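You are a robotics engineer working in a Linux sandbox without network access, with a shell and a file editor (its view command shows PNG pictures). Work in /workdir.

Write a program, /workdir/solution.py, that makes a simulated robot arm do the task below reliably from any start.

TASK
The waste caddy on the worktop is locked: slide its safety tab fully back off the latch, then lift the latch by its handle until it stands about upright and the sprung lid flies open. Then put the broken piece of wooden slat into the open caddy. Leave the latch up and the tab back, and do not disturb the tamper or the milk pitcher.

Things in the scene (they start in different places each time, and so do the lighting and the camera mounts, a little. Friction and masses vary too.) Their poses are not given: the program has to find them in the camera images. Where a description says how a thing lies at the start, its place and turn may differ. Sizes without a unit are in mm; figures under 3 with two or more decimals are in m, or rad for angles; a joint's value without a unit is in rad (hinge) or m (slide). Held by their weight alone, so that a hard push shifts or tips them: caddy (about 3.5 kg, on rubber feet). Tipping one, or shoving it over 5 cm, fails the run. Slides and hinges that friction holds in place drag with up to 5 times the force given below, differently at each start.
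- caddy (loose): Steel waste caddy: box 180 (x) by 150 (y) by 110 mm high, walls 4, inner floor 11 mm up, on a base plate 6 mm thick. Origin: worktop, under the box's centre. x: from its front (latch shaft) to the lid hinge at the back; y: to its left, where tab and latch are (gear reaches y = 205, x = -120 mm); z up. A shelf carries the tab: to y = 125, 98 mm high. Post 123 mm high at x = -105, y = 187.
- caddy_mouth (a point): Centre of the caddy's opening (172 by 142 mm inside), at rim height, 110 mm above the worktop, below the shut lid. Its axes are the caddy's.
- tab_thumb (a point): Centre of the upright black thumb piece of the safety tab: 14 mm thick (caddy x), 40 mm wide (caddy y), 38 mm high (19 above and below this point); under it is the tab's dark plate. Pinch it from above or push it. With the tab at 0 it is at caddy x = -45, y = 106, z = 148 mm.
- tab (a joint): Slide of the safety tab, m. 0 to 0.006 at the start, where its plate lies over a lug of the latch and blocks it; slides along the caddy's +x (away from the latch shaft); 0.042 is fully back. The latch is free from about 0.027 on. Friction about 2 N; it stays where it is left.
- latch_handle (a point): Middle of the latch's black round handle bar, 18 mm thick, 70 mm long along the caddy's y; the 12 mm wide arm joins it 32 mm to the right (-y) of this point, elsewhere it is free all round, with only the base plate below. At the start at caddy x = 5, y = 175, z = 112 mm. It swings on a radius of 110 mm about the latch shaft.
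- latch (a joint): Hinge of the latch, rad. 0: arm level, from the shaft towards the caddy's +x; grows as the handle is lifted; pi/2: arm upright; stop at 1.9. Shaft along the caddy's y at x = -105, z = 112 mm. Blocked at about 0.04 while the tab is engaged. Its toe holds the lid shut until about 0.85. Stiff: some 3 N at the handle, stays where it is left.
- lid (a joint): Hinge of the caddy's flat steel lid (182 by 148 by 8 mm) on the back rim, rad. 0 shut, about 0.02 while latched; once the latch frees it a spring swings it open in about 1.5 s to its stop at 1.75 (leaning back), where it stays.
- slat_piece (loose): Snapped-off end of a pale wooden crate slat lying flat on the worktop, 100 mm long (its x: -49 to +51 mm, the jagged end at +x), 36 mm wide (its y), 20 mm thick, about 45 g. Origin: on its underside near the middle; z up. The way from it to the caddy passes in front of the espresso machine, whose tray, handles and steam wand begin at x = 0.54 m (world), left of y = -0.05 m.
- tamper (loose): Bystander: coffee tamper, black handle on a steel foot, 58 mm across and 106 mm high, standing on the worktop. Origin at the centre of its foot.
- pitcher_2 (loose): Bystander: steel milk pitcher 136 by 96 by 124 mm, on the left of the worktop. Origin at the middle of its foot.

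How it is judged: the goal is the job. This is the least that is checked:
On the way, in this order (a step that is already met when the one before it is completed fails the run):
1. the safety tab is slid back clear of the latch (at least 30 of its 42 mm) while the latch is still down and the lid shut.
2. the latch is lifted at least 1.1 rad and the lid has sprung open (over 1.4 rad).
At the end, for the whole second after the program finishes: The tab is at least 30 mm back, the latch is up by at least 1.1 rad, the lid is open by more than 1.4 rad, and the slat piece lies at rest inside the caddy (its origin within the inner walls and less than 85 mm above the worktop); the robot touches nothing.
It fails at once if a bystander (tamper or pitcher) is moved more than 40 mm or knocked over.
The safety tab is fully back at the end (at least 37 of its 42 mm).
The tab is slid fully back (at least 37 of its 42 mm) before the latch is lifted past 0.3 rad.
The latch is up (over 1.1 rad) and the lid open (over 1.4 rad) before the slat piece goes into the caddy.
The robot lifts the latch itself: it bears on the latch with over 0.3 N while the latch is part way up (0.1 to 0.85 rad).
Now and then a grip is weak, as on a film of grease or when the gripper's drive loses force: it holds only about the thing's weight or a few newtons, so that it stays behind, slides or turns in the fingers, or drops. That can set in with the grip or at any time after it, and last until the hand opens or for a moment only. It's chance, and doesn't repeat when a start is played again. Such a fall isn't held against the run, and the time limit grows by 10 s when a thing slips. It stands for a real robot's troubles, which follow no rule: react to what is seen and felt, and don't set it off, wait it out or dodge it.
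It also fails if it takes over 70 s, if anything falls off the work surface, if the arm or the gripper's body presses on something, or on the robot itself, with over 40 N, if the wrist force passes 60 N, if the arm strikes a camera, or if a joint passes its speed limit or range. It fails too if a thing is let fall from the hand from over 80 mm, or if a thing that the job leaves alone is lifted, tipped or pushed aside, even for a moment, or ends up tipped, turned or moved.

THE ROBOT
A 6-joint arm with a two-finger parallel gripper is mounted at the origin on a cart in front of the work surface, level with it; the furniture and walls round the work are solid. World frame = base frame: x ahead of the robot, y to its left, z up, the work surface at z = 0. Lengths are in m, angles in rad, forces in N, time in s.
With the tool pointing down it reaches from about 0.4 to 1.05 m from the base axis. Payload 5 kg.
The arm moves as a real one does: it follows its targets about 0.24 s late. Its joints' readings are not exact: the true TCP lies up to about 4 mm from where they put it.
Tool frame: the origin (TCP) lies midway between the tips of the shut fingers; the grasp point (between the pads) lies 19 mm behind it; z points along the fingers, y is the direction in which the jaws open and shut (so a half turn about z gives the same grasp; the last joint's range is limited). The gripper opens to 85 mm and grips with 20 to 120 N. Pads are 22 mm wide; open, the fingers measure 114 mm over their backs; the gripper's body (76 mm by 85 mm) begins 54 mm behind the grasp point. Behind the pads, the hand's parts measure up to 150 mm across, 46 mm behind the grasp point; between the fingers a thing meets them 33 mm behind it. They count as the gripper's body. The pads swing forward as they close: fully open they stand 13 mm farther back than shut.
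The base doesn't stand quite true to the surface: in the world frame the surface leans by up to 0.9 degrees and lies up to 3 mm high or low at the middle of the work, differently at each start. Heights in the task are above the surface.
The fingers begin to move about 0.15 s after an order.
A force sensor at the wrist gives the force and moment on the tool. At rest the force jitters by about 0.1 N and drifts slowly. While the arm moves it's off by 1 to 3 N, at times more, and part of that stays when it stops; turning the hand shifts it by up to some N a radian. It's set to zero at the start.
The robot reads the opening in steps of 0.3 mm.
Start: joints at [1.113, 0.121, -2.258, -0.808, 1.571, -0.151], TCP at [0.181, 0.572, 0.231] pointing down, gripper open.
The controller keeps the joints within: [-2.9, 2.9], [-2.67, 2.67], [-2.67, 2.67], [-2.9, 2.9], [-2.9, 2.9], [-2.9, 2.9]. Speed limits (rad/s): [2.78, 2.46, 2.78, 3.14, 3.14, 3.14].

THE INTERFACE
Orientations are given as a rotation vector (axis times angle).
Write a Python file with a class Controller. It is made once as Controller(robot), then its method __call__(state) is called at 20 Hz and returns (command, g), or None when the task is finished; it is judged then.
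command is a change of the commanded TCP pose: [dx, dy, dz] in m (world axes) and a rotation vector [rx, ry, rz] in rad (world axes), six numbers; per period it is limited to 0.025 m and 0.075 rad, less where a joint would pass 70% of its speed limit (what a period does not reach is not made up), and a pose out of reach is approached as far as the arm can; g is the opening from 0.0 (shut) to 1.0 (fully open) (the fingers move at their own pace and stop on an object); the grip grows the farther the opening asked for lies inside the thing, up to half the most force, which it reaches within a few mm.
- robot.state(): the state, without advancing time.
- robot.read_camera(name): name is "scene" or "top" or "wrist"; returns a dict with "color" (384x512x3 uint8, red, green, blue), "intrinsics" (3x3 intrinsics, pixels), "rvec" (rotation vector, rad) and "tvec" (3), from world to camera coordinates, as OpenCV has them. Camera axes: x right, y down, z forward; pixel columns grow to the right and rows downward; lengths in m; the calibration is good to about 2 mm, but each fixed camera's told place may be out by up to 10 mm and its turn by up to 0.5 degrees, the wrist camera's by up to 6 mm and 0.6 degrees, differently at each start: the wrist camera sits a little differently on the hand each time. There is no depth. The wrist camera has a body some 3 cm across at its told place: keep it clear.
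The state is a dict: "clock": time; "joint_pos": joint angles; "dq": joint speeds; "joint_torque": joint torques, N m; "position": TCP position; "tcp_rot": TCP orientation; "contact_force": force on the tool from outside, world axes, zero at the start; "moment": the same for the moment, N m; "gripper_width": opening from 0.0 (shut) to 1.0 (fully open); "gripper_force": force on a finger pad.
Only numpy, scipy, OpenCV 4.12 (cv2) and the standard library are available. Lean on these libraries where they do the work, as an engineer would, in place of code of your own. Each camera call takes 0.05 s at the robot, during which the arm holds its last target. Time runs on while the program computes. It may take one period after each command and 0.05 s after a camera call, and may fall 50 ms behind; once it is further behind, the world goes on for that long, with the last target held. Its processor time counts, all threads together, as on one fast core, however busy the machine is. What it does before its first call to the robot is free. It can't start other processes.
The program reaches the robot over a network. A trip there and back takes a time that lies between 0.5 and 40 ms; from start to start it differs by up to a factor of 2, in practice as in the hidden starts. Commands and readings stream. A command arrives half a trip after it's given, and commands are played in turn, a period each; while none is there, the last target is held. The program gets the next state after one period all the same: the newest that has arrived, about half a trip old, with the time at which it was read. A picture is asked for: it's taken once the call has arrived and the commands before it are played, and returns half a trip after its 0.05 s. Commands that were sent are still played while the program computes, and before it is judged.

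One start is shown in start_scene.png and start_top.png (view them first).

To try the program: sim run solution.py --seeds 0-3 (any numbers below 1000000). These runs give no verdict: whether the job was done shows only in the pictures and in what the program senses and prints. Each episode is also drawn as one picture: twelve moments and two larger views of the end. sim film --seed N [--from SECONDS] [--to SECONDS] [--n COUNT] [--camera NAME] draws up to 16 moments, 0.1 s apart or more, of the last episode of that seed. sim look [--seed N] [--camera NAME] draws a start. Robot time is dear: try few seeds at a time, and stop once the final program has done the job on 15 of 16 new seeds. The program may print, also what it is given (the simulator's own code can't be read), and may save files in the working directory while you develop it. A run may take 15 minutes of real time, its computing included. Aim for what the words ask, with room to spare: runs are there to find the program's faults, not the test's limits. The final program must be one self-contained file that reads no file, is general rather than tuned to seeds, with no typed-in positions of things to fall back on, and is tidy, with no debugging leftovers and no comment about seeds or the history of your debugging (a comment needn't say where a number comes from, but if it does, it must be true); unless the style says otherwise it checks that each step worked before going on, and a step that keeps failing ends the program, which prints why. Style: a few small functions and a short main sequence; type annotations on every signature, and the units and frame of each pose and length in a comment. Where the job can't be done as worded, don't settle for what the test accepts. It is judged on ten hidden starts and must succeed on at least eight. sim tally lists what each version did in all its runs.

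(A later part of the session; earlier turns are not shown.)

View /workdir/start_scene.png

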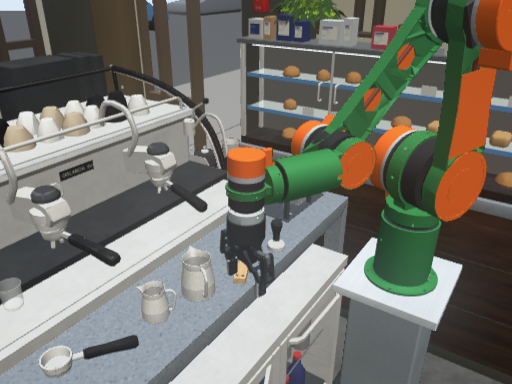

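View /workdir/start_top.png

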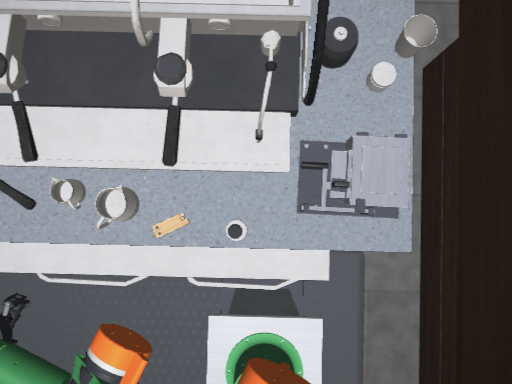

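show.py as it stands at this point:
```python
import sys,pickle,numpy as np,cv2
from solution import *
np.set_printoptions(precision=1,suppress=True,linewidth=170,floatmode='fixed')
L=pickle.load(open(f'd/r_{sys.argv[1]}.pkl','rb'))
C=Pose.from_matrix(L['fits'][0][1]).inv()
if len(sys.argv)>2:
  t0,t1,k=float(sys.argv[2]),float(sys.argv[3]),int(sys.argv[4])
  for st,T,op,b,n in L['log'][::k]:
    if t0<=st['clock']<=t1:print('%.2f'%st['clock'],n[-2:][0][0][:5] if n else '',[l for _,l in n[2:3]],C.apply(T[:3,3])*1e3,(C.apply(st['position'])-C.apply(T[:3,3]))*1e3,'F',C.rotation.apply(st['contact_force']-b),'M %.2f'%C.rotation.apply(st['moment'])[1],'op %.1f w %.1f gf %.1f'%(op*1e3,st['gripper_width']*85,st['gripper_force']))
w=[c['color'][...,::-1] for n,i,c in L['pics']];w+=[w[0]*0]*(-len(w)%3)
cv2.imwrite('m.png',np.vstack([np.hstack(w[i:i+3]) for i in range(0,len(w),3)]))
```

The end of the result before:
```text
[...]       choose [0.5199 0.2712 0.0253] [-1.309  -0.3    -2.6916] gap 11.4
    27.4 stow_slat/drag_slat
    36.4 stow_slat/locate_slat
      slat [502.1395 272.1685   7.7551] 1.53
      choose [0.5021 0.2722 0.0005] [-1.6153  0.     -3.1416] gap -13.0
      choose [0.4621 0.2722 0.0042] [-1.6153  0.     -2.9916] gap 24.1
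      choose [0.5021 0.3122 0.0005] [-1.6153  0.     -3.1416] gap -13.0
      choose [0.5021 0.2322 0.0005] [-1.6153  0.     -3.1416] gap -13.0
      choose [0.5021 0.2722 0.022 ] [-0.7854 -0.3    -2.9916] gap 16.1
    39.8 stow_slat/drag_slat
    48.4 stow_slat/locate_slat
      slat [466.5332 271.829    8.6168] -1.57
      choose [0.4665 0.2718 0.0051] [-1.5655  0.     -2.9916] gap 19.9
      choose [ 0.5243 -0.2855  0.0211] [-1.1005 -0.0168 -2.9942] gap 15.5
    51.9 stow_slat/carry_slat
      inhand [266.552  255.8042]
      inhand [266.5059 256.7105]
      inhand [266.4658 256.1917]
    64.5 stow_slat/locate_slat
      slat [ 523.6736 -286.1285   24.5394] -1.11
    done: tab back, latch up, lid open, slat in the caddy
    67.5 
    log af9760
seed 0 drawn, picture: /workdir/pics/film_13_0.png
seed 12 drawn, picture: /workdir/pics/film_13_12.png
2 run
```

```bash
cd /workdir; python3 show.py af9760 31.5 36.5 2 | cut -c1-150; echo;  python3 show.py af9760 43.5 48.5 2| cut -c1-150; echo; python3 show.py ee960a 12 14.2 3; python3 show.py ee960a 17.5 23 3;python3 show.py ee960a 36.5 39.7 2
```

View /workdir/m.png

```text
31.56 move [730] [-26.9 555.0  33.6] [0.1 0.1 1.3] F [-0.0  0.1 -0.2] M 0.43 op 0.0 w 0.0 gf 0.0
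31.66 move [730] [-26.9 555.1  33.2] [0.1 0.1 1.4] F [ 0.2  0.1 -0.1] M 0.42 op 0.0 w 0.0 gf 0.0
31.76 move [730] [-26.9 555.1  32.8] [0.1 0.1 1.5] F [ 0.2  0.1 -0.2] M 0.42 op 0.0 w 0.0 gf 0.0
31.86 move [730] [-26.9 555.1  32.4] [0.1 0.1 1.4] F [ 0.2  0.1 -0.2] M 0.43 op 0.0 w 0.0 gf 0.0
31.96 move [730] [-26.9 555.1  32.0] [0.0 0.1 1.3] F [ 0.1  0.1 -0.2] M 0.43 op 0.0 w 0.0 gf 0.0
32.06 move [730] [-26.9 555.1  31.6] [0.0 0.1 1.4] F [0.1 0.2 0.1] M 0.42 op 0.0 w 0.0 gf 0.0
32.16 move [730] [-26.9 555.1  31.2] [0.1 0.1 1.4] F [ 0.2  0.2 -0.1] M 0.43 op 0.0 w 0.0 gf 0.0
32.26 move [730] [-26.9 555.1  30.8] [0.1 0.1 1.4] F [ 0.3  0.1 -0.0] M 0.43 op 0.0 w 0.0 gf 0.0
32.36 move [730] [-26.9 555.1  30.4] [0.0 0.1 1.4] F [ 0.3 -0.1 -0.2] M 0.43 op 0.0 w 0.0 gf 0.0
32.46 move [730] [-26.9 555.1  30.0] [0.0 0.1 1.4] F [ 0.1  0.1 -0.2] M 0.42 op 0.0 w 0.0 gf 0.0
32.56 move [730] [-26.9 555.1  29.6] [0.1 0.1 1.4] F [ 0.2  0.3 -0.3] M 0.43 op 0.0 w 0.0 gf 0.0
32.66 move [730] [-27.0 555.1  29.2] [0.0 0.0 1.4] F [ 0.2  0.2 -0.1] M 0.43 op 0.0 w 0.0 gf 0.0
32.76 move [730] [-27.0 555.1  28.8] [0.1 0.1 1.4] F [ 0.1  0.1 -0.3] M 0.43 op 0.0 w 0.0 gf 0.0
32.86 move [730] [-27.0 555.1  28.4] [0.1 0.1 1.4] F [ 0.2  0.1 -0.2] M 0.43 op 0.0 w 0.0 gf 0.0
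32.96 move [730] [-27.0 555.1  28.0] [0.1 0.1 1.4] F [ 0.1  0.2 -0.2] M 0.42 op 0.0 w 0.0 gf 0.0
33.06 move [730] [-27.0 555.1  27.6] [0.1 0.1 1.4] F [-0.0 -0.1  0.2] M 0.39 op 0.0 w -0.0 gf 0.2
33.16 press [730] [-26.8 555.3  29.1] [-0.0 -0.0 -0.4] F [ 0.0 -0.0  1.7] M 0.29 op 0.0 w -0.0 gf 1.0
33.26 drag_ [733] [-27.0 555.3  29.0] [ 0.2 -0.0 -0.6] F [-0.9 -0.2  4.3] M 0.21 op 0.0 w -0.0 gf 2.3
33.36 drag_ [733] [-27.7 555.2  29.0] [ 0.8 -0.0 -0.6] F [-1.1 -0.2  4.7] M 0.20 op 0.0 w -0.0 gf 2.5
33.46 drag_ [733] [-28.7 555.2  28.9] [ 2.0  0.1 -0.3] F [-0.7 -0.3  2.4] M 0.32 op 0.0 w -0.0 gf 1.3
33.56 drag_ [733] [-30.1 555.1  28.8] [3.5 0.3 0.1] F [ 0.2 -0.0  0.2] M 0.40 op 0.0 w -0.0 gf 0.3
33.66 drag_ [733] [-31.8 555.0  28.8] [4.6 0.1 0.2] F [0.5 0.4 0.5] M 0.32 op 0.0 w -0.0 gf 0.3
33.76 drag_ [733] [-33.9 554.9  28.7] [ 5.4 -0.0  0.5] F [ 0.7 -0.0  0.0] M 0.41 op 0.0 w -0.0 gf 0.1
33.86 drag_ [733] [-36.2 554.7  28.6] [6.3 0.3 1.1] F [ 0.8 -0.1 -0.1] M 0.44 op 0.0 w 0.0 gf 0.0
33.96 drag_ [733] [-38.9 554.6  28.5] [7.1 0.6 1.3] F [ 0.4  0.2 -0.2] M 0.43 op 0.0 w 0.0 gf 0.0
34.06 drag_ [733] [-41.7 554.4  28.4] [7.7 0.6 1.0] F [ 0.2  0.1 -0.5] M 0.43 op 0.0 w 0.0 gf 0.0
34.16 drag_ [733] [-44.7 554.2  28.3] [8.0 0.6 0.6] F [0.6 0.5 0.3] M 0.32 op 0.0 w -0.0 gf 0.3
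34.26 drag_ [733] [-47.8 554.1  28.3] [8.5 0.6 0.4] F [0.7 0.2 1.5] M 0.22 op 0.0 w -0.0 gf 0.7
34.36 drag_ [733] [-51.0 553.9  28.2] [8.9 0.6 0.5] F [0.7 0.3 1.3] M 0.21 op 0.0 w -0.0 gf 0.8
34.46 drag_ [733] [-54.2 553.7  28.1] [9.1 0.6 0.5] F [0.8 0.2 1.5] M 0.20 op 0.0 w -0.0 gf 0.8
34.56 drag_ [733] [-57.4 553.5  28.1] [9.1 0.6 0.5] F [1.0 0.3 1.7] M 0.15 op 0.0 w -0.0 gf 1.0
34.66 drag_ [733] [-60.4 553.3  28.0] [9.1 0.6 0.5] F [1.0 0.3 2.5] M 0.06 op 0.0 w -0.0 gf 1.3
34.76 drag_ [733] [-63.3 553.2  28.0] [8.9 0.6 0.6] F [1.5 0.8 5.3] M -0.18 op 0.0 w -0.0 gf 2.7
34.86 drag_ [733] [-66.1 553.0  28.0] [8.5 0.7 0.6] F [0.4 1.7 5.6] M -0.10 op 0.0 w -0.0 gf 2.9
34.96 drag_ [733] [-68.6 552.9  27.9] [8.0 0.7 0.5] F [0.2 0.9 4.3] M 0.06 op 0.0 w -0.0 gf 2.0
35.06 drag_ [733] [-70.8 552.7  27.9] [7.3 0.6 0.4] F [0.7 2.1 5.6] M -0.24 op 0.0 w 0.0 gf 2.3
35.16 drag_ [733] [-72.7 552.6  27.9] [6.6 0.6 0.5] F [0.4 2.1 6.2] M -0.25 op 0.0 w 0.0 gf 2.6
35.26 drag_ [733] [-74.3 552.5  27.9] [5.7 0.6 0.5] F [0.4 1.4 6.1] M -0.20 op 0.0 w 0.0 gf 2.4
35.36 drag_ [733] [-75.5 552.5  27.8] [4.6 0.4 0.2] F [-0.0 -0.2 -0.5] M 0.44 op 0.0 w 0.0 gf 0.0
35.46 drag_ [733] [-76.3 552.4  27.7] [3.4 0.2 0.1] F [ 0.3  0.3 -0.3] M 0.44 op 0.0 w 0.0 gf 0.0
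35.56 drag_ [733] [-76.7 552.4  27.6] [2.4 0.2 0.2] F [ 0.4  0.7 -0.1] M 0.45 op 0.0 w 0.0 gf 0.0
35.66 move [734] [-76.8 552.4  28.2] [ 1.5  0.1 -0.4] F [ 0.2  0.1 -0.2] M 0.44 op 0.0 w 0.0 gf 0.0
35.76 move [734] [-76.7 552.3  31.6] [ 0.7  0.2 -3.7] F [ 0.2 -0.0 -0.3] M 0.44 op 0.0 w 0.0 gf 0.0
35.86 move [734] [-76.7 552.2  37.6] [ 0.2  0.1 -9.7] F [ 0.6  0.2 -0.4] M 0.44 op 0.0 w 0.0 gf 0.0
35.96 move [734] [-76.7 552.1  44.2] [ -0.5  -0.1 -15.4] F [ 0.4  0.4 -0.9] M 0.44 op 0.0 w 0.0 gf 0.0
36.06 move [734] [-76.6 552.0  50.9] [ -0.8  -0.2 -18.7] F [ 0.1  0.5 -0.8] M 0.44 op 0.0 w 0.0 gf 0.0
36.16 move [734] [-76.6 551.9  55.6] [ -0.4   0.0 -16.7] F [ 0.4  0.6 -0.7] M 0.43 op 0.0 w 0.0 gf 0.0
36.26 move [734] [-76.6 551.9  57.6] [  0.3   0.4 -11.0] F [ 0.6  0.8 -0.1] M 0.43 op 0.0 w 0.0 gf 0.0
36.36 move [708] [-76.6 551.9  59.7] [ 0.8  0.7 -6.7] F [ 0.4  0.2 -0.4] M 0.43 op 50.0 w 0.0 gf 0.0
36.46 move [708] [-76.5 551.7  70.2] [  0.8   0.8 -13.4] F [-0.0  0.4 -0.1] M 0.42 op 50.0 w 0.0 gf 0.0

43.52 move [730] [-44.8 555.0  31.8] [0.7 0.5 2.5] F [ 0.1 -0.2 -0.1] M 0.28 op 0.0 w 0.0 gf 0.0
43.62 move [730] [-44.8 555.0  31.6] [0.7 0.4 2.3] F [0.1 0.1 0.1] M 0.27 op 0.0 w 0.0 gf 0.0
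43.73 move [730] [-44.8 555.0  31.4] [0.4 0.3 1.7] F [ 0.1  0.1 -0.1] M 0.27 op 0.0 w 0.0 gf 0.0
43.83 move [730] [-44.8 555.0  31.0] [0.2 0.1 1.3] F [ 0.1 -0.1 -0.2] M 0.28 op 0.0 w 0.0 gf 0.0
43.92 move [730] [-44.8 555.0  30.6] [0.1 0.1 1.3] F [ 0.1  0.1 -0.3] M 0.27 op 0.0 w 0.0 gf 0.0
44.02 move [730] [-44.8 555.0  30.2] [0.1 0.1 1.4] F [-0.0 -0.0 -0.2] M 0.27 op 0.0 w 0.0 gf 0.0
44.12 move [730] [-44.8 555.0  29.8] [0.1 0.1 1.5] F [ 0.1  0.1 -0.3] M 0.27 op 0.0 w 0.0 gf 0.0
44.23 move [730] [-44.8 555.0  29.4] [0.1 0.1 1.4] F [ 0.2 -0.2 -0.4] M 0.28 op 0.0 w 0.0 gf 0.0
44.33 move [730] [-44.8 555.0  29.0] [0.0 0.1 1.4] F [-0.1 -0.0 -0.3] M 0.27 op 0.0 w 0.0 gf 0.0
44.42 move [730] [-44.8 555.0  28.6] [0.0 0.1 1.4] F [ 0.0  0.0 -0.1] M 0.27 op 0.0 w 0.0 gf 0.0
44.52 move [730] [-44.8 555.0  28.2] [0.0 0.1 1.4] F [ 0.1 -0.0 -0.0] M 0.27 op 0.0 w 0.0 gf 0.0
44.62 move [730] [-44.8 555.0  27.8] [0.0 0.1 1.4] F [0.1 0.1 0.0] M 0.27 op 0.0 w 0.0 gf 0.0
44.73 move [730] [-44.8 555.0  27.4] [0.1 0.1 1.4] F [ 0.0  0.2 -0.2] M 0.28 op 0.0 w 0.0 gf 0.0
44.83 move [730] [-44.8 555.0  27.0] [0.0 0.1 1.4] F [ 0.1  0.1 -0.1] M 0.27 op 0.0 w 0.0 gf 0.0
44.92 move [730] [-44.8 555.1  26.6] [0.1 0.1 1.4] F [ 0.0  0.1 -0.3] M 0.28 op 0.0 w 0.0 gf 0.0
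45.02 move [730] [-44.8 555.1  26.2] [0.1 0.1 1.4] F [ 0.2  0.2 -0.3] M 0.27 op 0.0 w 0.0 gf 0.0
45.12 move [730] [-44.8 555.1  25.8] [0.1 0.1 1.4] F [0.1 0.1 0.5] M 0.24 op 0.0 w 0.0 gf 0.3
45.23 press [730] [-44.7 555.2  27.3] [-0.0 -0.0 -0.4] F [-0.5 -0.5  3.1] M 0.23 op 0.0 w 0.0 gf 1.6
45.33 drag_ [733] [-44.9 555.2  27.3] [ 0.3 -0.0 -0.6] F [-2.1 -0.7  7.0] M 0.26 op 0.0 w 0.0 gf 3.6
45.42 drag_ [733] [-45.5 555.2  27.3] [ 0.9  0.0 -0.6] F [-2.2 -0.5  7.5] M 0.28 op 0.0 w -0.0 gf 3.8
45.52 drag_ [733] [-46.5 555.1  27.3] [ 2.0  0.1 -0.4] F [-0.9 -0.4  3.2] M 0.26 op 0.0 w 0.0 gf 1.8
45.62 drag_ [733] [-47.9 555.0  27.2] [ 3.6  0.3 -0.0] F [-0.3 -0.1  0.7] M 0.27 op 0.0 w 0.0 gf 0.5
45.73 drag_ [733] [-49.6 554.9  27.1] [4.9 0.2 0.2] F [ 0.2 -0.2  0.4] M 0.20 op 0.0 w -0.0 gf 0.2
45.83 drag_ [733] [-51.7 554.8  27.0] [5.5 0.1 0.3] F [ 0.5 -0.1 -0.1] M 0.21 op 0.0 w -0.0 gf 0.2
45.92 drag_ [733] [-54.1 554.7  26.9] [6.2 0.2 0.7] F [ 0.2 -0.3 -0.3] M 0.27 op 0.0 w 0.0 gf 0.0
46.02 drag_ [733] [-56.7 554.5  26.8] [7.1 0.5 1.2] F [ 0.0  0.2 -0.4] M 0.28 op 0.0 w 0.0 gf 0.0
46.12 drag_ [733] [-59.5 554.3  26.8] [7.8 0.7 1.3] F [ 0.5 -0.2 -0.3] M 0.28 op 0.0 w 0.0 gf 0.0
46.23 drag_ [733] [-62.5 554.2  26.7] [8.2 0.7 0.9] F [ 0.7 -0.1 -0.3] M 0.28 op 0.0 w 0.0 gf 0.0
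46.33 drag_ [733] [-65.6 554.0  26.6] [8.5 0.6 0.5] F [ 0.8 -0.1  0.9] M 0.16 op 0.0 w -0.0 gf 0.5
46.42 drag_ [733] [-68.8 553.8  26.5] [8.8 0.6 0.5] F [0.3 0.5 1.5] M 0.15 op 0.0 w -0.0 gf 0.8
46.52 drag_ [733] [-72.0 553.6  26.5] [9.1 0.7 0.5] F [0.8 0.5 1.9] M 0.06 op 0.0 w 0.0 gf 1.0
46.62 drag_ [733] [-75.2 553.4  26.4] [9.3 0.7 0.7] F [1.4 0.6 6.4] M -0.45 op 0.0 w 0.0 gf 2.5
46.73 drag_ [733] [-78.2 553.3  26.4] [9.3 0.7 0.7] F [1.8 0.1 6.0] M -0.49 op 0.0 w 0.0 gf 2.7
46.83 drag_ [733] [-81.2 553.1  26.4] [9.2 0.7 0.7] F [2.2 0.3 6.7] M -0.51 op 0.0 w 0.0 gf 2.8
46.92 drag_ [733] [-83.9 552.9  26.4] [8.8 0.6 0.7] F [2.0 0.2 7.0] M -0.55 op 0.0 w 0.0 gf 2.9
47.02 drag_ [733] [-86.4 552.8  26.4] [8.3 0.6 0.7] F [1.9 0.5 7.0] M -0.54 op 0.0 w 0.0 gf 2.9
47.12 drag_ [733] [-88.6 552.7  26.4] [7.6 0.5 0.7] F [2.0 0.4 6.8] M -0.55 op 0.0 w 0.0 gf 2.9
47.23 drag_ [733] [-90.5 552.5  26.4] [6.8 0.5 0.6] F [1.7 0.3 7.0] M -0.56 op 0.0 w 0.0 gf 2.9
47.33 drag_ [733] [-92.1 552.5  26.4] [6.0 0.4 0.6] F [1.9 0.3 6.7] M -0.56 op 0.0 w 0.0 gf 3.0
47.42 drag_ [733] [-93.3 552.4  26.4] [5.0 0.4 0.6] F [2.0 0.4 7.3] M -0.57 op 0.0 w 0.0 gf 3.0
47.52 drag_ [733] [-94.1 552.3  26.4] [3.9 0.3 0.6] F [2.1 0.2 7.1] M -0.59 op 0.0 w 0.0 gf 3.0
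47.62 drag_ [733] [-94.5 552.3  26.4] [2.8 0.3 0.6] F [1.9 0.1 7.4] M -0.59 op 0.0 w 0.0 gf 3.1
47.73 move [734] [-94.6 552.3  27.1] [ 1.7  0.2 -0.0] F [2.2 0.2 7.4] M -0.60 op 0.0 w 0.0 gf 3.1
47.83 move [734] [-94.6 552.3  30.4] [ 0.9  0.2 -3.4] F [2.0 0.0 7.5] M -0.62 op 0.0 w 0.0 gf 3.2
47.92 move [734] [-94.5 552.2  36.4] [ 0.3  0.2 -9.4] F [1.9 0.6 8.0] M -0.65 op 0.0 w 0.0 gf 3.4
48.02 move [734] [-94.5 552.1  43.1] [ -0.7  -0.2 -15.7] F [ 0.2  0.2 -0.6] M 0.29 op 0.0 w 0.0 gf 0.0
48.12 move [734] [-94.5 552.0  49.7] [ -1.4  -0.5 -19.4] F [-0.2  0.1 -0.2] M 0.28 op 0.0 w 0.0 gf 0.0
48.23 move [734] [-94.4 551.9  54.4] [ -0.8  -0.2 -17.2] F [-0.3  0.2 -0.4] M 0.28 op 0.0 w 0.0 gf 0.0
48.33 move [734] [-94.4 551.9  56.4] [  0.3   0.3 -11.2] F [ 0.1  0.1 -0.3] M 0.27 op 0.0 w 0.0 gf 0.0
48.42 move [708] [-94.4 551.8  58.3] [ 1.0  0.7 -6.2] F [ 0.3 -0.0  0.2] M 0.26 op 50.0 w 0.0 gf 0.0

12.04 move [637] [ 10.8 106.0 147.0] [-0.5  0.4  0.2] F [-8.7  2.9  7.3] M 1.81 op 45.0 w 45.2 gf 4.4
12.19 move [637] [ 11.1 106.0 147.0] [-0.6  0.4  0.2] F [-8.6  3.0  7.3] M 1.81 op 45.0 w 45.2 gf 4.4
12.34 move [637] [ 11.4 106.0 147.0] [-0.6  0.4  0.2] F [-8.6  3.1  7.4] M 1.81 op 45.0 w 45.2 gf 4.4
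12.49 move [637] [ 11.7 106.0 147.0] [-0.6  0.4  0.2] F [-8.7  3.2  7.6] M 1.82 op 45.0 w 45.2 gf 4.4
12.64 move [637] [ 12.0 106.0 147.0] [-0.6  0.5  0.2] F [-8.7  3.1  7.6] M 1.81 op 45.0 w 45.2 gf 4.4
12.79 move [637] [ 12.3 106.0 147.0] [-0.6  0.5  0.2] F [-8.7  3.3  7.5] M 1.81 op 45.0 w 45.2 gf 4.4
12.94 move [637] [ 12.6 106.0 147.0] [-0.6  0.4  0.2] F [-8.6  3.1  7.5] M 1.81 op 45.0 w 45.2 gf 4.4
13.09 move [637] [ 12.9 106.0 147.0] [-0.6  0.5  0.2] F [-8.6  3.2  7.5] M 1.80 op 45.0 w 45.2 gf 4.4
13.24 move [637] [ 13.2 106.0 147.0] [-0.5  0.5  0.2] F [-8.6  3.1  7.5] M 1.81 op 45.0 w 45.2 gf 4.4
13.39 move [637] [ 13.5 106.0 147.0] [-0.6  0.5  0.2] F [-8.5  3.1  7.6] M 1.81 op 45.0 w 45.2 gf 4.4
13.54 move [637] [ 13.8 106.0 147.0] [-0.6  0.5  0.2] F [-8.9  3.2  7.6] M 1.82 op 45.0 w 45.2 gf 4.4
13.69 press [637] [ 13.3 106.6 147.2] [ 0.2 -0.1 -0.0] F [-12.1   3.6  10.1] M 2.50 op 45.0 w 45.2 gf 6.1
13.84 move [638] [ 10.9 106.6 147.2] [ 2.7 -0.1 -0.1] F [-14.8   1.9  11.5] M 3.02 op 45.0 w 45.2 gf 7.4
13.99 move [638] [  8.2 106.6 147.2] [ 5.3 -0.0 -0.0] F [-12.1  -1.4   8.1] M 2.44 op 45.0 w 45.2 gf 6.1
14.14 move [638] [  5.5 106.6 147.2] [6.4 0.6 0.1] F [ 0.3  0.4 -0.3] M -0.01 op 45.0 w 44.9 gf 0.0
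17.52 wait [655] [  0.1 174.0  87.0] [0.7 0.5 2.0] F [-0.2  0.2 -0.5] M -0.13 op 23.0 w 33.0 gf 0.0
17.67 lift_ [662] [  0.1 174.0  87.0] [1.2 0.2 2.4] F [0.0 0.0 0.0] M -0.12 op 22.7 w 23.1 gf 0.0
17.82 lift_ [662] [  0.1 174.0  87.0] [0.8 0.2 1.6] F [0.0 0.1 0.0] M -0.12 op 21.8 w 23.1 gf 0.0
17.97 lift_ [662] [  0.1 174.0  87.0] [0.2 0.3 0.7] F [0.1 0.2 0.1] M -0.14 op 20.9 w 22.1 gf 0.0
18.12 lift_ [662] [  0.1 174.0  87.0] [0.2 0.3 0.6] F [0.3 0.3 0.1] M -0.14 op 20.0 w 21.2 gf 0.0
18.27 lift_ [662] [  0.1 174.0  87.0] [0.1 0.3 0.6] F [0.2 0.3 0.0] M -0.13 op 19.1 w 20.2 gf 0.0
18.42 lift_ [662] [  0.2 174.0  87.0] [0.1 0.3 0.6] F [0.3 0.2 0.0] M -0.14 op 18.2 w 19.3 gf 0.0
18.57 lift_ [662] [  0.2 174.0  87.0] [0.1 0.3 0.5] F [0.2 0.2 0.2] M -0.13 op 17.3 w 18.4 gf 0.0
18.72 lift_ [662] [  0.2 174.0  87.0] [0.1 0.3 0.4] F [-0.2  0.2  1.6] M -0.02 op 16.6 w 17.8 gf 4.6
18.87 lift_ [669] [  0.1 174.0  87.6] [ 0.1  0.3 -0.2] F [-0.7  0.4  2.8] M 0.12 op 16.7 w 17.1 gf 22.6
19.02 lift_ [669] [  0.1 174.0  91.4] [ 0.2  0.3 -4.0] F [-0.8  0.4  2.9] M 0.15 op 16.9 w 17.1 gf 24.9
19.17 lift_ [669] [ -0.1 174.0  98.1] [ -0.2   0.4 -10.2] F [ 8.5 -1.8 -8.0] M -1.80 op 17.1 w 17.1 gf 24.3
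19.32 lift_ [669] [ -0.8 174.0 106.6] [ -0.1   0.5 -15.1] F [  7.8  -1.4 -10.2] M -2.01 op 17.3 w 17.1 gf 24.2
19.47 lift_ [669] [ -2.1 174.0 115.0] [  0.8   0.6 -16.8] F [ 7.4 -2.4 -9.4] M -1.91 op 17.4 w 17.1 gf 18.5
19.62 lift_ [669] [ -4.1 174.0 123.3] [  2.2   0.4 -16.8] F [ 1.7 -1.8 -9.2] M -0.80 op 17.4 w 17.4 gf 13.2
19.77 lift_ [669] [ -6.9 174.0 131.3] [  3.8   0.3 -16.1] F [ -5.8  -2.7 -10.7] M 0.38 op 17.3 w 17.4 gf 11.8
19.92 lift_ [669] [-10.3 174.0 139.0] [  5.2   0.3 -15.4] F [ -4.4  -3.4 -11.0] M 0.16 op 17.2 w 17.4 gf 11.6
20.07 lift_ [669] [-14.2 173.9 146.5] [  6.4   0.2 -14.8] F [ -2.2  -3.4 -11.3] M -0.14 op 17.2 w 17.4 gf 11.5
20.22 lift_ [669] [-18.6 173.9 153.7] [  7.7   0.2 -13.9] F [ -2.5  -4.7 -10.9] M -0.20 op 17.1 w 17.4 gf 11.5
20.37 lift_ [669] [-23.4 173.9 160.5] [  8.8   0.1 -13.0] F [ -0.5  -5.3 -10.4] M -0.50 op 17.0 w 17.4 gf 12.9
20.52 lift_ [669] [-28.6 173.9 167.0] [  9.8   0.1 -12.2] F [ 1.0 -5.4 -9.9] M -0.79 op 17.0 w 17.4 gf 14.0
20.67 lift_ [669] [-34.2 173.9 173.1] [ 10.8   0.0 -11.3] F [ 3.1 -5.4 -9.8] M -1.06 op 17.0 w 17.4 gf 14.6
20.82 lift_ [669] [-40.1 173.8 178.9] [ 11.7  -0.0 -10.4] F [ 3.8 -6.0 -9.0] M -1.24 op 17.0 w 17.4 gf 14.8
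20.97 lift_ [669] [-46.4 173.8 184.1] [12.5 -0.1 -9.4] F [ 5.5 -6.5 -8.4] M -1.41 op 17.0 w 17.4 gf 14.9
21.12 lift_ [669] [-53.0 173.8 189.0] [13.3 -0.1 -8.4] F [ 6.4 -6.3 -7.5] M -1.55 op 17.0 w 17.4 gf 14.9
21.27 lift_ [669] [-59.9 173.7 193.4] [13.9 -0.2 -7.4] F [ 7.0 -6.7 -6.5] M -1.65 op 17.0 w 17.4 gf 14.8
21.42 lift_ [669] [-67.0 173.7 197.2] [14.6 -0.2 -6.3] F [ 7.5 -6.6 -5.8] M -1.75 op 17.0 w 17.4 gf 14.8
21.57 lift_ [669] [-74.3 173.7 200.5] [15.1 -0.2 -5.2] F [ 8.0 -7.0 -5.6] M -1.82 op 17.0 w 17.1 gf 14.8
21.72 lift_ [669] [-81.8 173.6 203.3] [15.5 -0.3 -4.1] F [ 8.3 -7.7 -4.3] M -1.86 op 17.0 w 17.1 gf 14.8
21.87 lift_ [669] [-89.5 173.6 205.6] [15.9 -0.4 -2.9] F [ 8.8 -7.9 -3.0] M -1.91 op 17.0 w 17.1 gf 14.8
22.02 lift_ [669] [-97.2 173.6 207.3] [16.2 -0.4 -1.8] F [ 9.1 -8.0 -3.1] M -1.98 op 17.0 w 17.1 gf 14.8
22.17 lift_ [669] [-103.6  173.5  208.2] [15.1 -0.4 -0.4] F [ 9.0 -8.3 -2.2] M -1.98 op 17.0 w 17.1 gf 14.8
22.32 lift_ [669] [-107.5  173.5  208.6] [11.6 -0.5  0.9] F [ 9.1 -8.5 -2.3] M -1.97 op 17.0 w 17.1 gf 14.7
22.47 lift_ [669] [-108.8  173.5  208.6] [ 6.9 -0.5  2.0] F [ 8.5 -9.3 -3.8] M -1.96 op 16.9 w 17.1 gf 14.7
22.62 wait [670] [-108.8  173.5  208.5] [ 3.3 -0.5  2.5] F [ 8.6 -9.6 -3.5] M -2.00 op 16.9 w 17.1 gf 14.7
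22.77 wait [672] [-108.8  173.5  208.5] [ 2.1 -0.5  2.6] F [ 9.3 -9.0 -1.4] M -2.02 op 45.0 w 17.1 gf 14.9
22.92 move [614] [-108.4  173.5  210.7] [ 0.7 -0.2 -0.4] F [0.3 0.3 0.5] M -0.13 op 45.0 w 29.3 gf 0.0
36.51 move [766] [11.4 -0.2 49.7] [ 1.3 -0.6 22.3] F [-1.5 -3.2  0.2] M 0.02 op 0.0 w 34.3 gf 59.7
36.61 move [766] [11.4 -0.2 42.1] [ 1.4 -0.7 24.3] F [-1.8 -2.9 -0.0] M 0.02 op 0.0 w 34.3 gf 59.7
36.71 move [766] [11.4 -0.2 37.2] [ 0.7 -0.2 20.3] F [-1.9 -3.3 -0.3] M 0.02 op 0.0 w 34.3 gf 59.7
36.81 move [766] [11.4 -0.2 35.0] [-0.3  0.6 12.9] F [-1.9 -3.3 -0.3] M 0.01 op 0.0 w 34.3 gf 59.7
36.91 move [766] [11.4 -0.2 34.2] [-1.0  1.0  6.2] F [-1.5 -3.1 -0.9] M 0.01 op 0.0 w 34.3 gf 59.7
37.07 move [766] [11.4 -0.2 31.2] [-0.7  0.8  4.6] F [-1.8 -3.2 -0.5] M 0.02 op 0.0 w 34.3 gf 59.7
37.17 move [766] [11.4 -0.2 27.9] [0.2 0.2 8.4] F [-2.0 -3.2 -0.1] M 0.02 op 0.0 w 34.3 gf 59.7
37.27 move [766] [11.4 -0.2 24.5] [ 1.0 -0.4 11.4] F [-1.7 -3.3  0.4] M 0.01 op 0.0 w 34.3 gf 59.7
37.37 move [766] [11.4 -0.2 21.2] [ 1.1 -0.4 11.8] F [-1.7 -2.9  0.5] M 0.01 op 0.0 w 34.3 gf 59.7
37.47 move [766] [11.4 -0.2 19.9] [0.4 0.1 8.5] F [-2.1 -3.2 -0.6] M 0.01 op 0.0 w 34.3 gf 59.7
37.57 wait [771] [11.4 -0.2 19.9] [-0.2  0.5  4.1] F [-1.8 -3.3 -0.6] M 0.02 op 0.0 w 34.3 gf 59.7
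37.67 wait [771] [11.4 -0.2 19.9] [-0.5  0.7  1.1] F [-1.9 -3.3 -0.2] M 0.02 op 0.0 w 34.3 gf 59.7
37.77 wait [771] [11.4 -0.2 19.9] [-0.4  0.6  0.3] F [-2.1 -3.4 -0.3] M 0.01 op 0.0 w 34.3 gf 59.7
37.87 move [772] [11.4 -0.2 19.9] [-0.0  0.4  0.7] F [0.0 0.0 0.0] M 0.01 op 0.0 w 34.3 gf 59.7
37.97 move [772] [11.4 -0.2 19.7] [0.1 0.2 1.0] F [ 0.1  0.0 -0.1] M 0.02 op 0.0 w 34.3 gf 59.7
38.07 move [772] [11.4 -0.2 19.5] [0.3 0.1 1.3] F [ 0.1  0.2 -0.1] M 0.02 op 0.0 w 34.3 gf 59.7
38.17 move [772] [11.4 -0.2 19.3] [0.4 0.1 1.7] F [ 0.2  0.0 -0.1] M 0.01 op 0.0 w 34.3 gf 59.7
38.27 move [772] [11.4 -0.2 18.9] [0.4 0.1 1.9] F [ 0.3  0.0 -0.2] M 0.01 op 0.0 w 34.3 gf 59.7
38.37 move [772] [11.4 -0.2 18.5] [0.3 0.2 1.8] F [ 0.4 -0.1  0.0] M 0.01 op 0.0 w 34.3 gf 59.7
38.47 move [772] [11.4 -0.2 18.1] [0.1 0.3 1.6] F [ 0.3 -0.0 -0.1] M 0.01 op 0.0 w 34.3 gf 59.7
38.57 press [772] [11.6  0.1 19.7] [-0.0 -0.1 -0.4] F [-0.8  0.5  5.1] M 0.20 op 0.0 w 34.3 gf 60.3
38.67 wait [774] [11.6  0.1 19.7] [ 0.2 -0.2 -0.5] F [-2.1  1.3 10.2] M 0.39 op 44.0 w 34.3 gf 61.0
38.77 wait [774] [11.6  0.1 19.7] [ 0.2 -0.2 -0.5] F [-1.2  1.1  7.9] M 0.26 op 44.0 w 34.3 gf 60.7
38.87 wait [774] [11.6  0.1 19.7] [ 0.1 -0.1 -0.5] F [0.2 0.2 0.1] M 0.01 op 44.0 w 43.6 gf 0.0
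38.97 move [775] [11.6  0.1 20.4] [ 0.3 -0.3 -0.7] F [0.3 0.3 0.1] M 0.01 op 44.0 w 43.9 gf 0.0
39.07 move [775] [11.6  0.1 23.7] [ 0.6 -0.5 -3.4] F [0.1 0.3 0.3] M 0.01 op 44.0 w 43.9 gf 0.0
39.17 move [775] [11.6  0.1 29.7] [ 0.7 -0.3 -9.1] F [-0.0  0.4  0.0] M 0.00 op 44.0 w 43.9 gf 0.0
39.27 move [775] [11.6  0.1 36.4] [  0.1   0.2 -14.7] F [ 0.1  0.2 -0.5] M 0.01 op 44.0 w 43.9 gf 0.0
39.37 move [775] [11.6  0.1 43.1] [ -0.4   0.6 -18.0] F [-0.1  0.2 -0.2] M 0.02 op 44.0 w 43.9 gf 0.0
39.47 move [775] [11.6  0.1 47.7] [ -0.1   0.5 -16.3] F [-0.6  0.3 -0.1] M 0.02 op 44.0 w 43.9 gf 0.0
39.57 move [775] [11.6  0.1 49.7] [  0.6   0.0 -10.8] F [-0.1  0.2 -0.0] M 0.01 op 44.0 w 43.9 gf 0.0
39.67 move [708] [11.6  0.1 51.8] [ 1.1 -0.4 -6.3] F [0.1 0.1 0.4] M 0.00 op 44.0 w 43.9 gf 0.0
```

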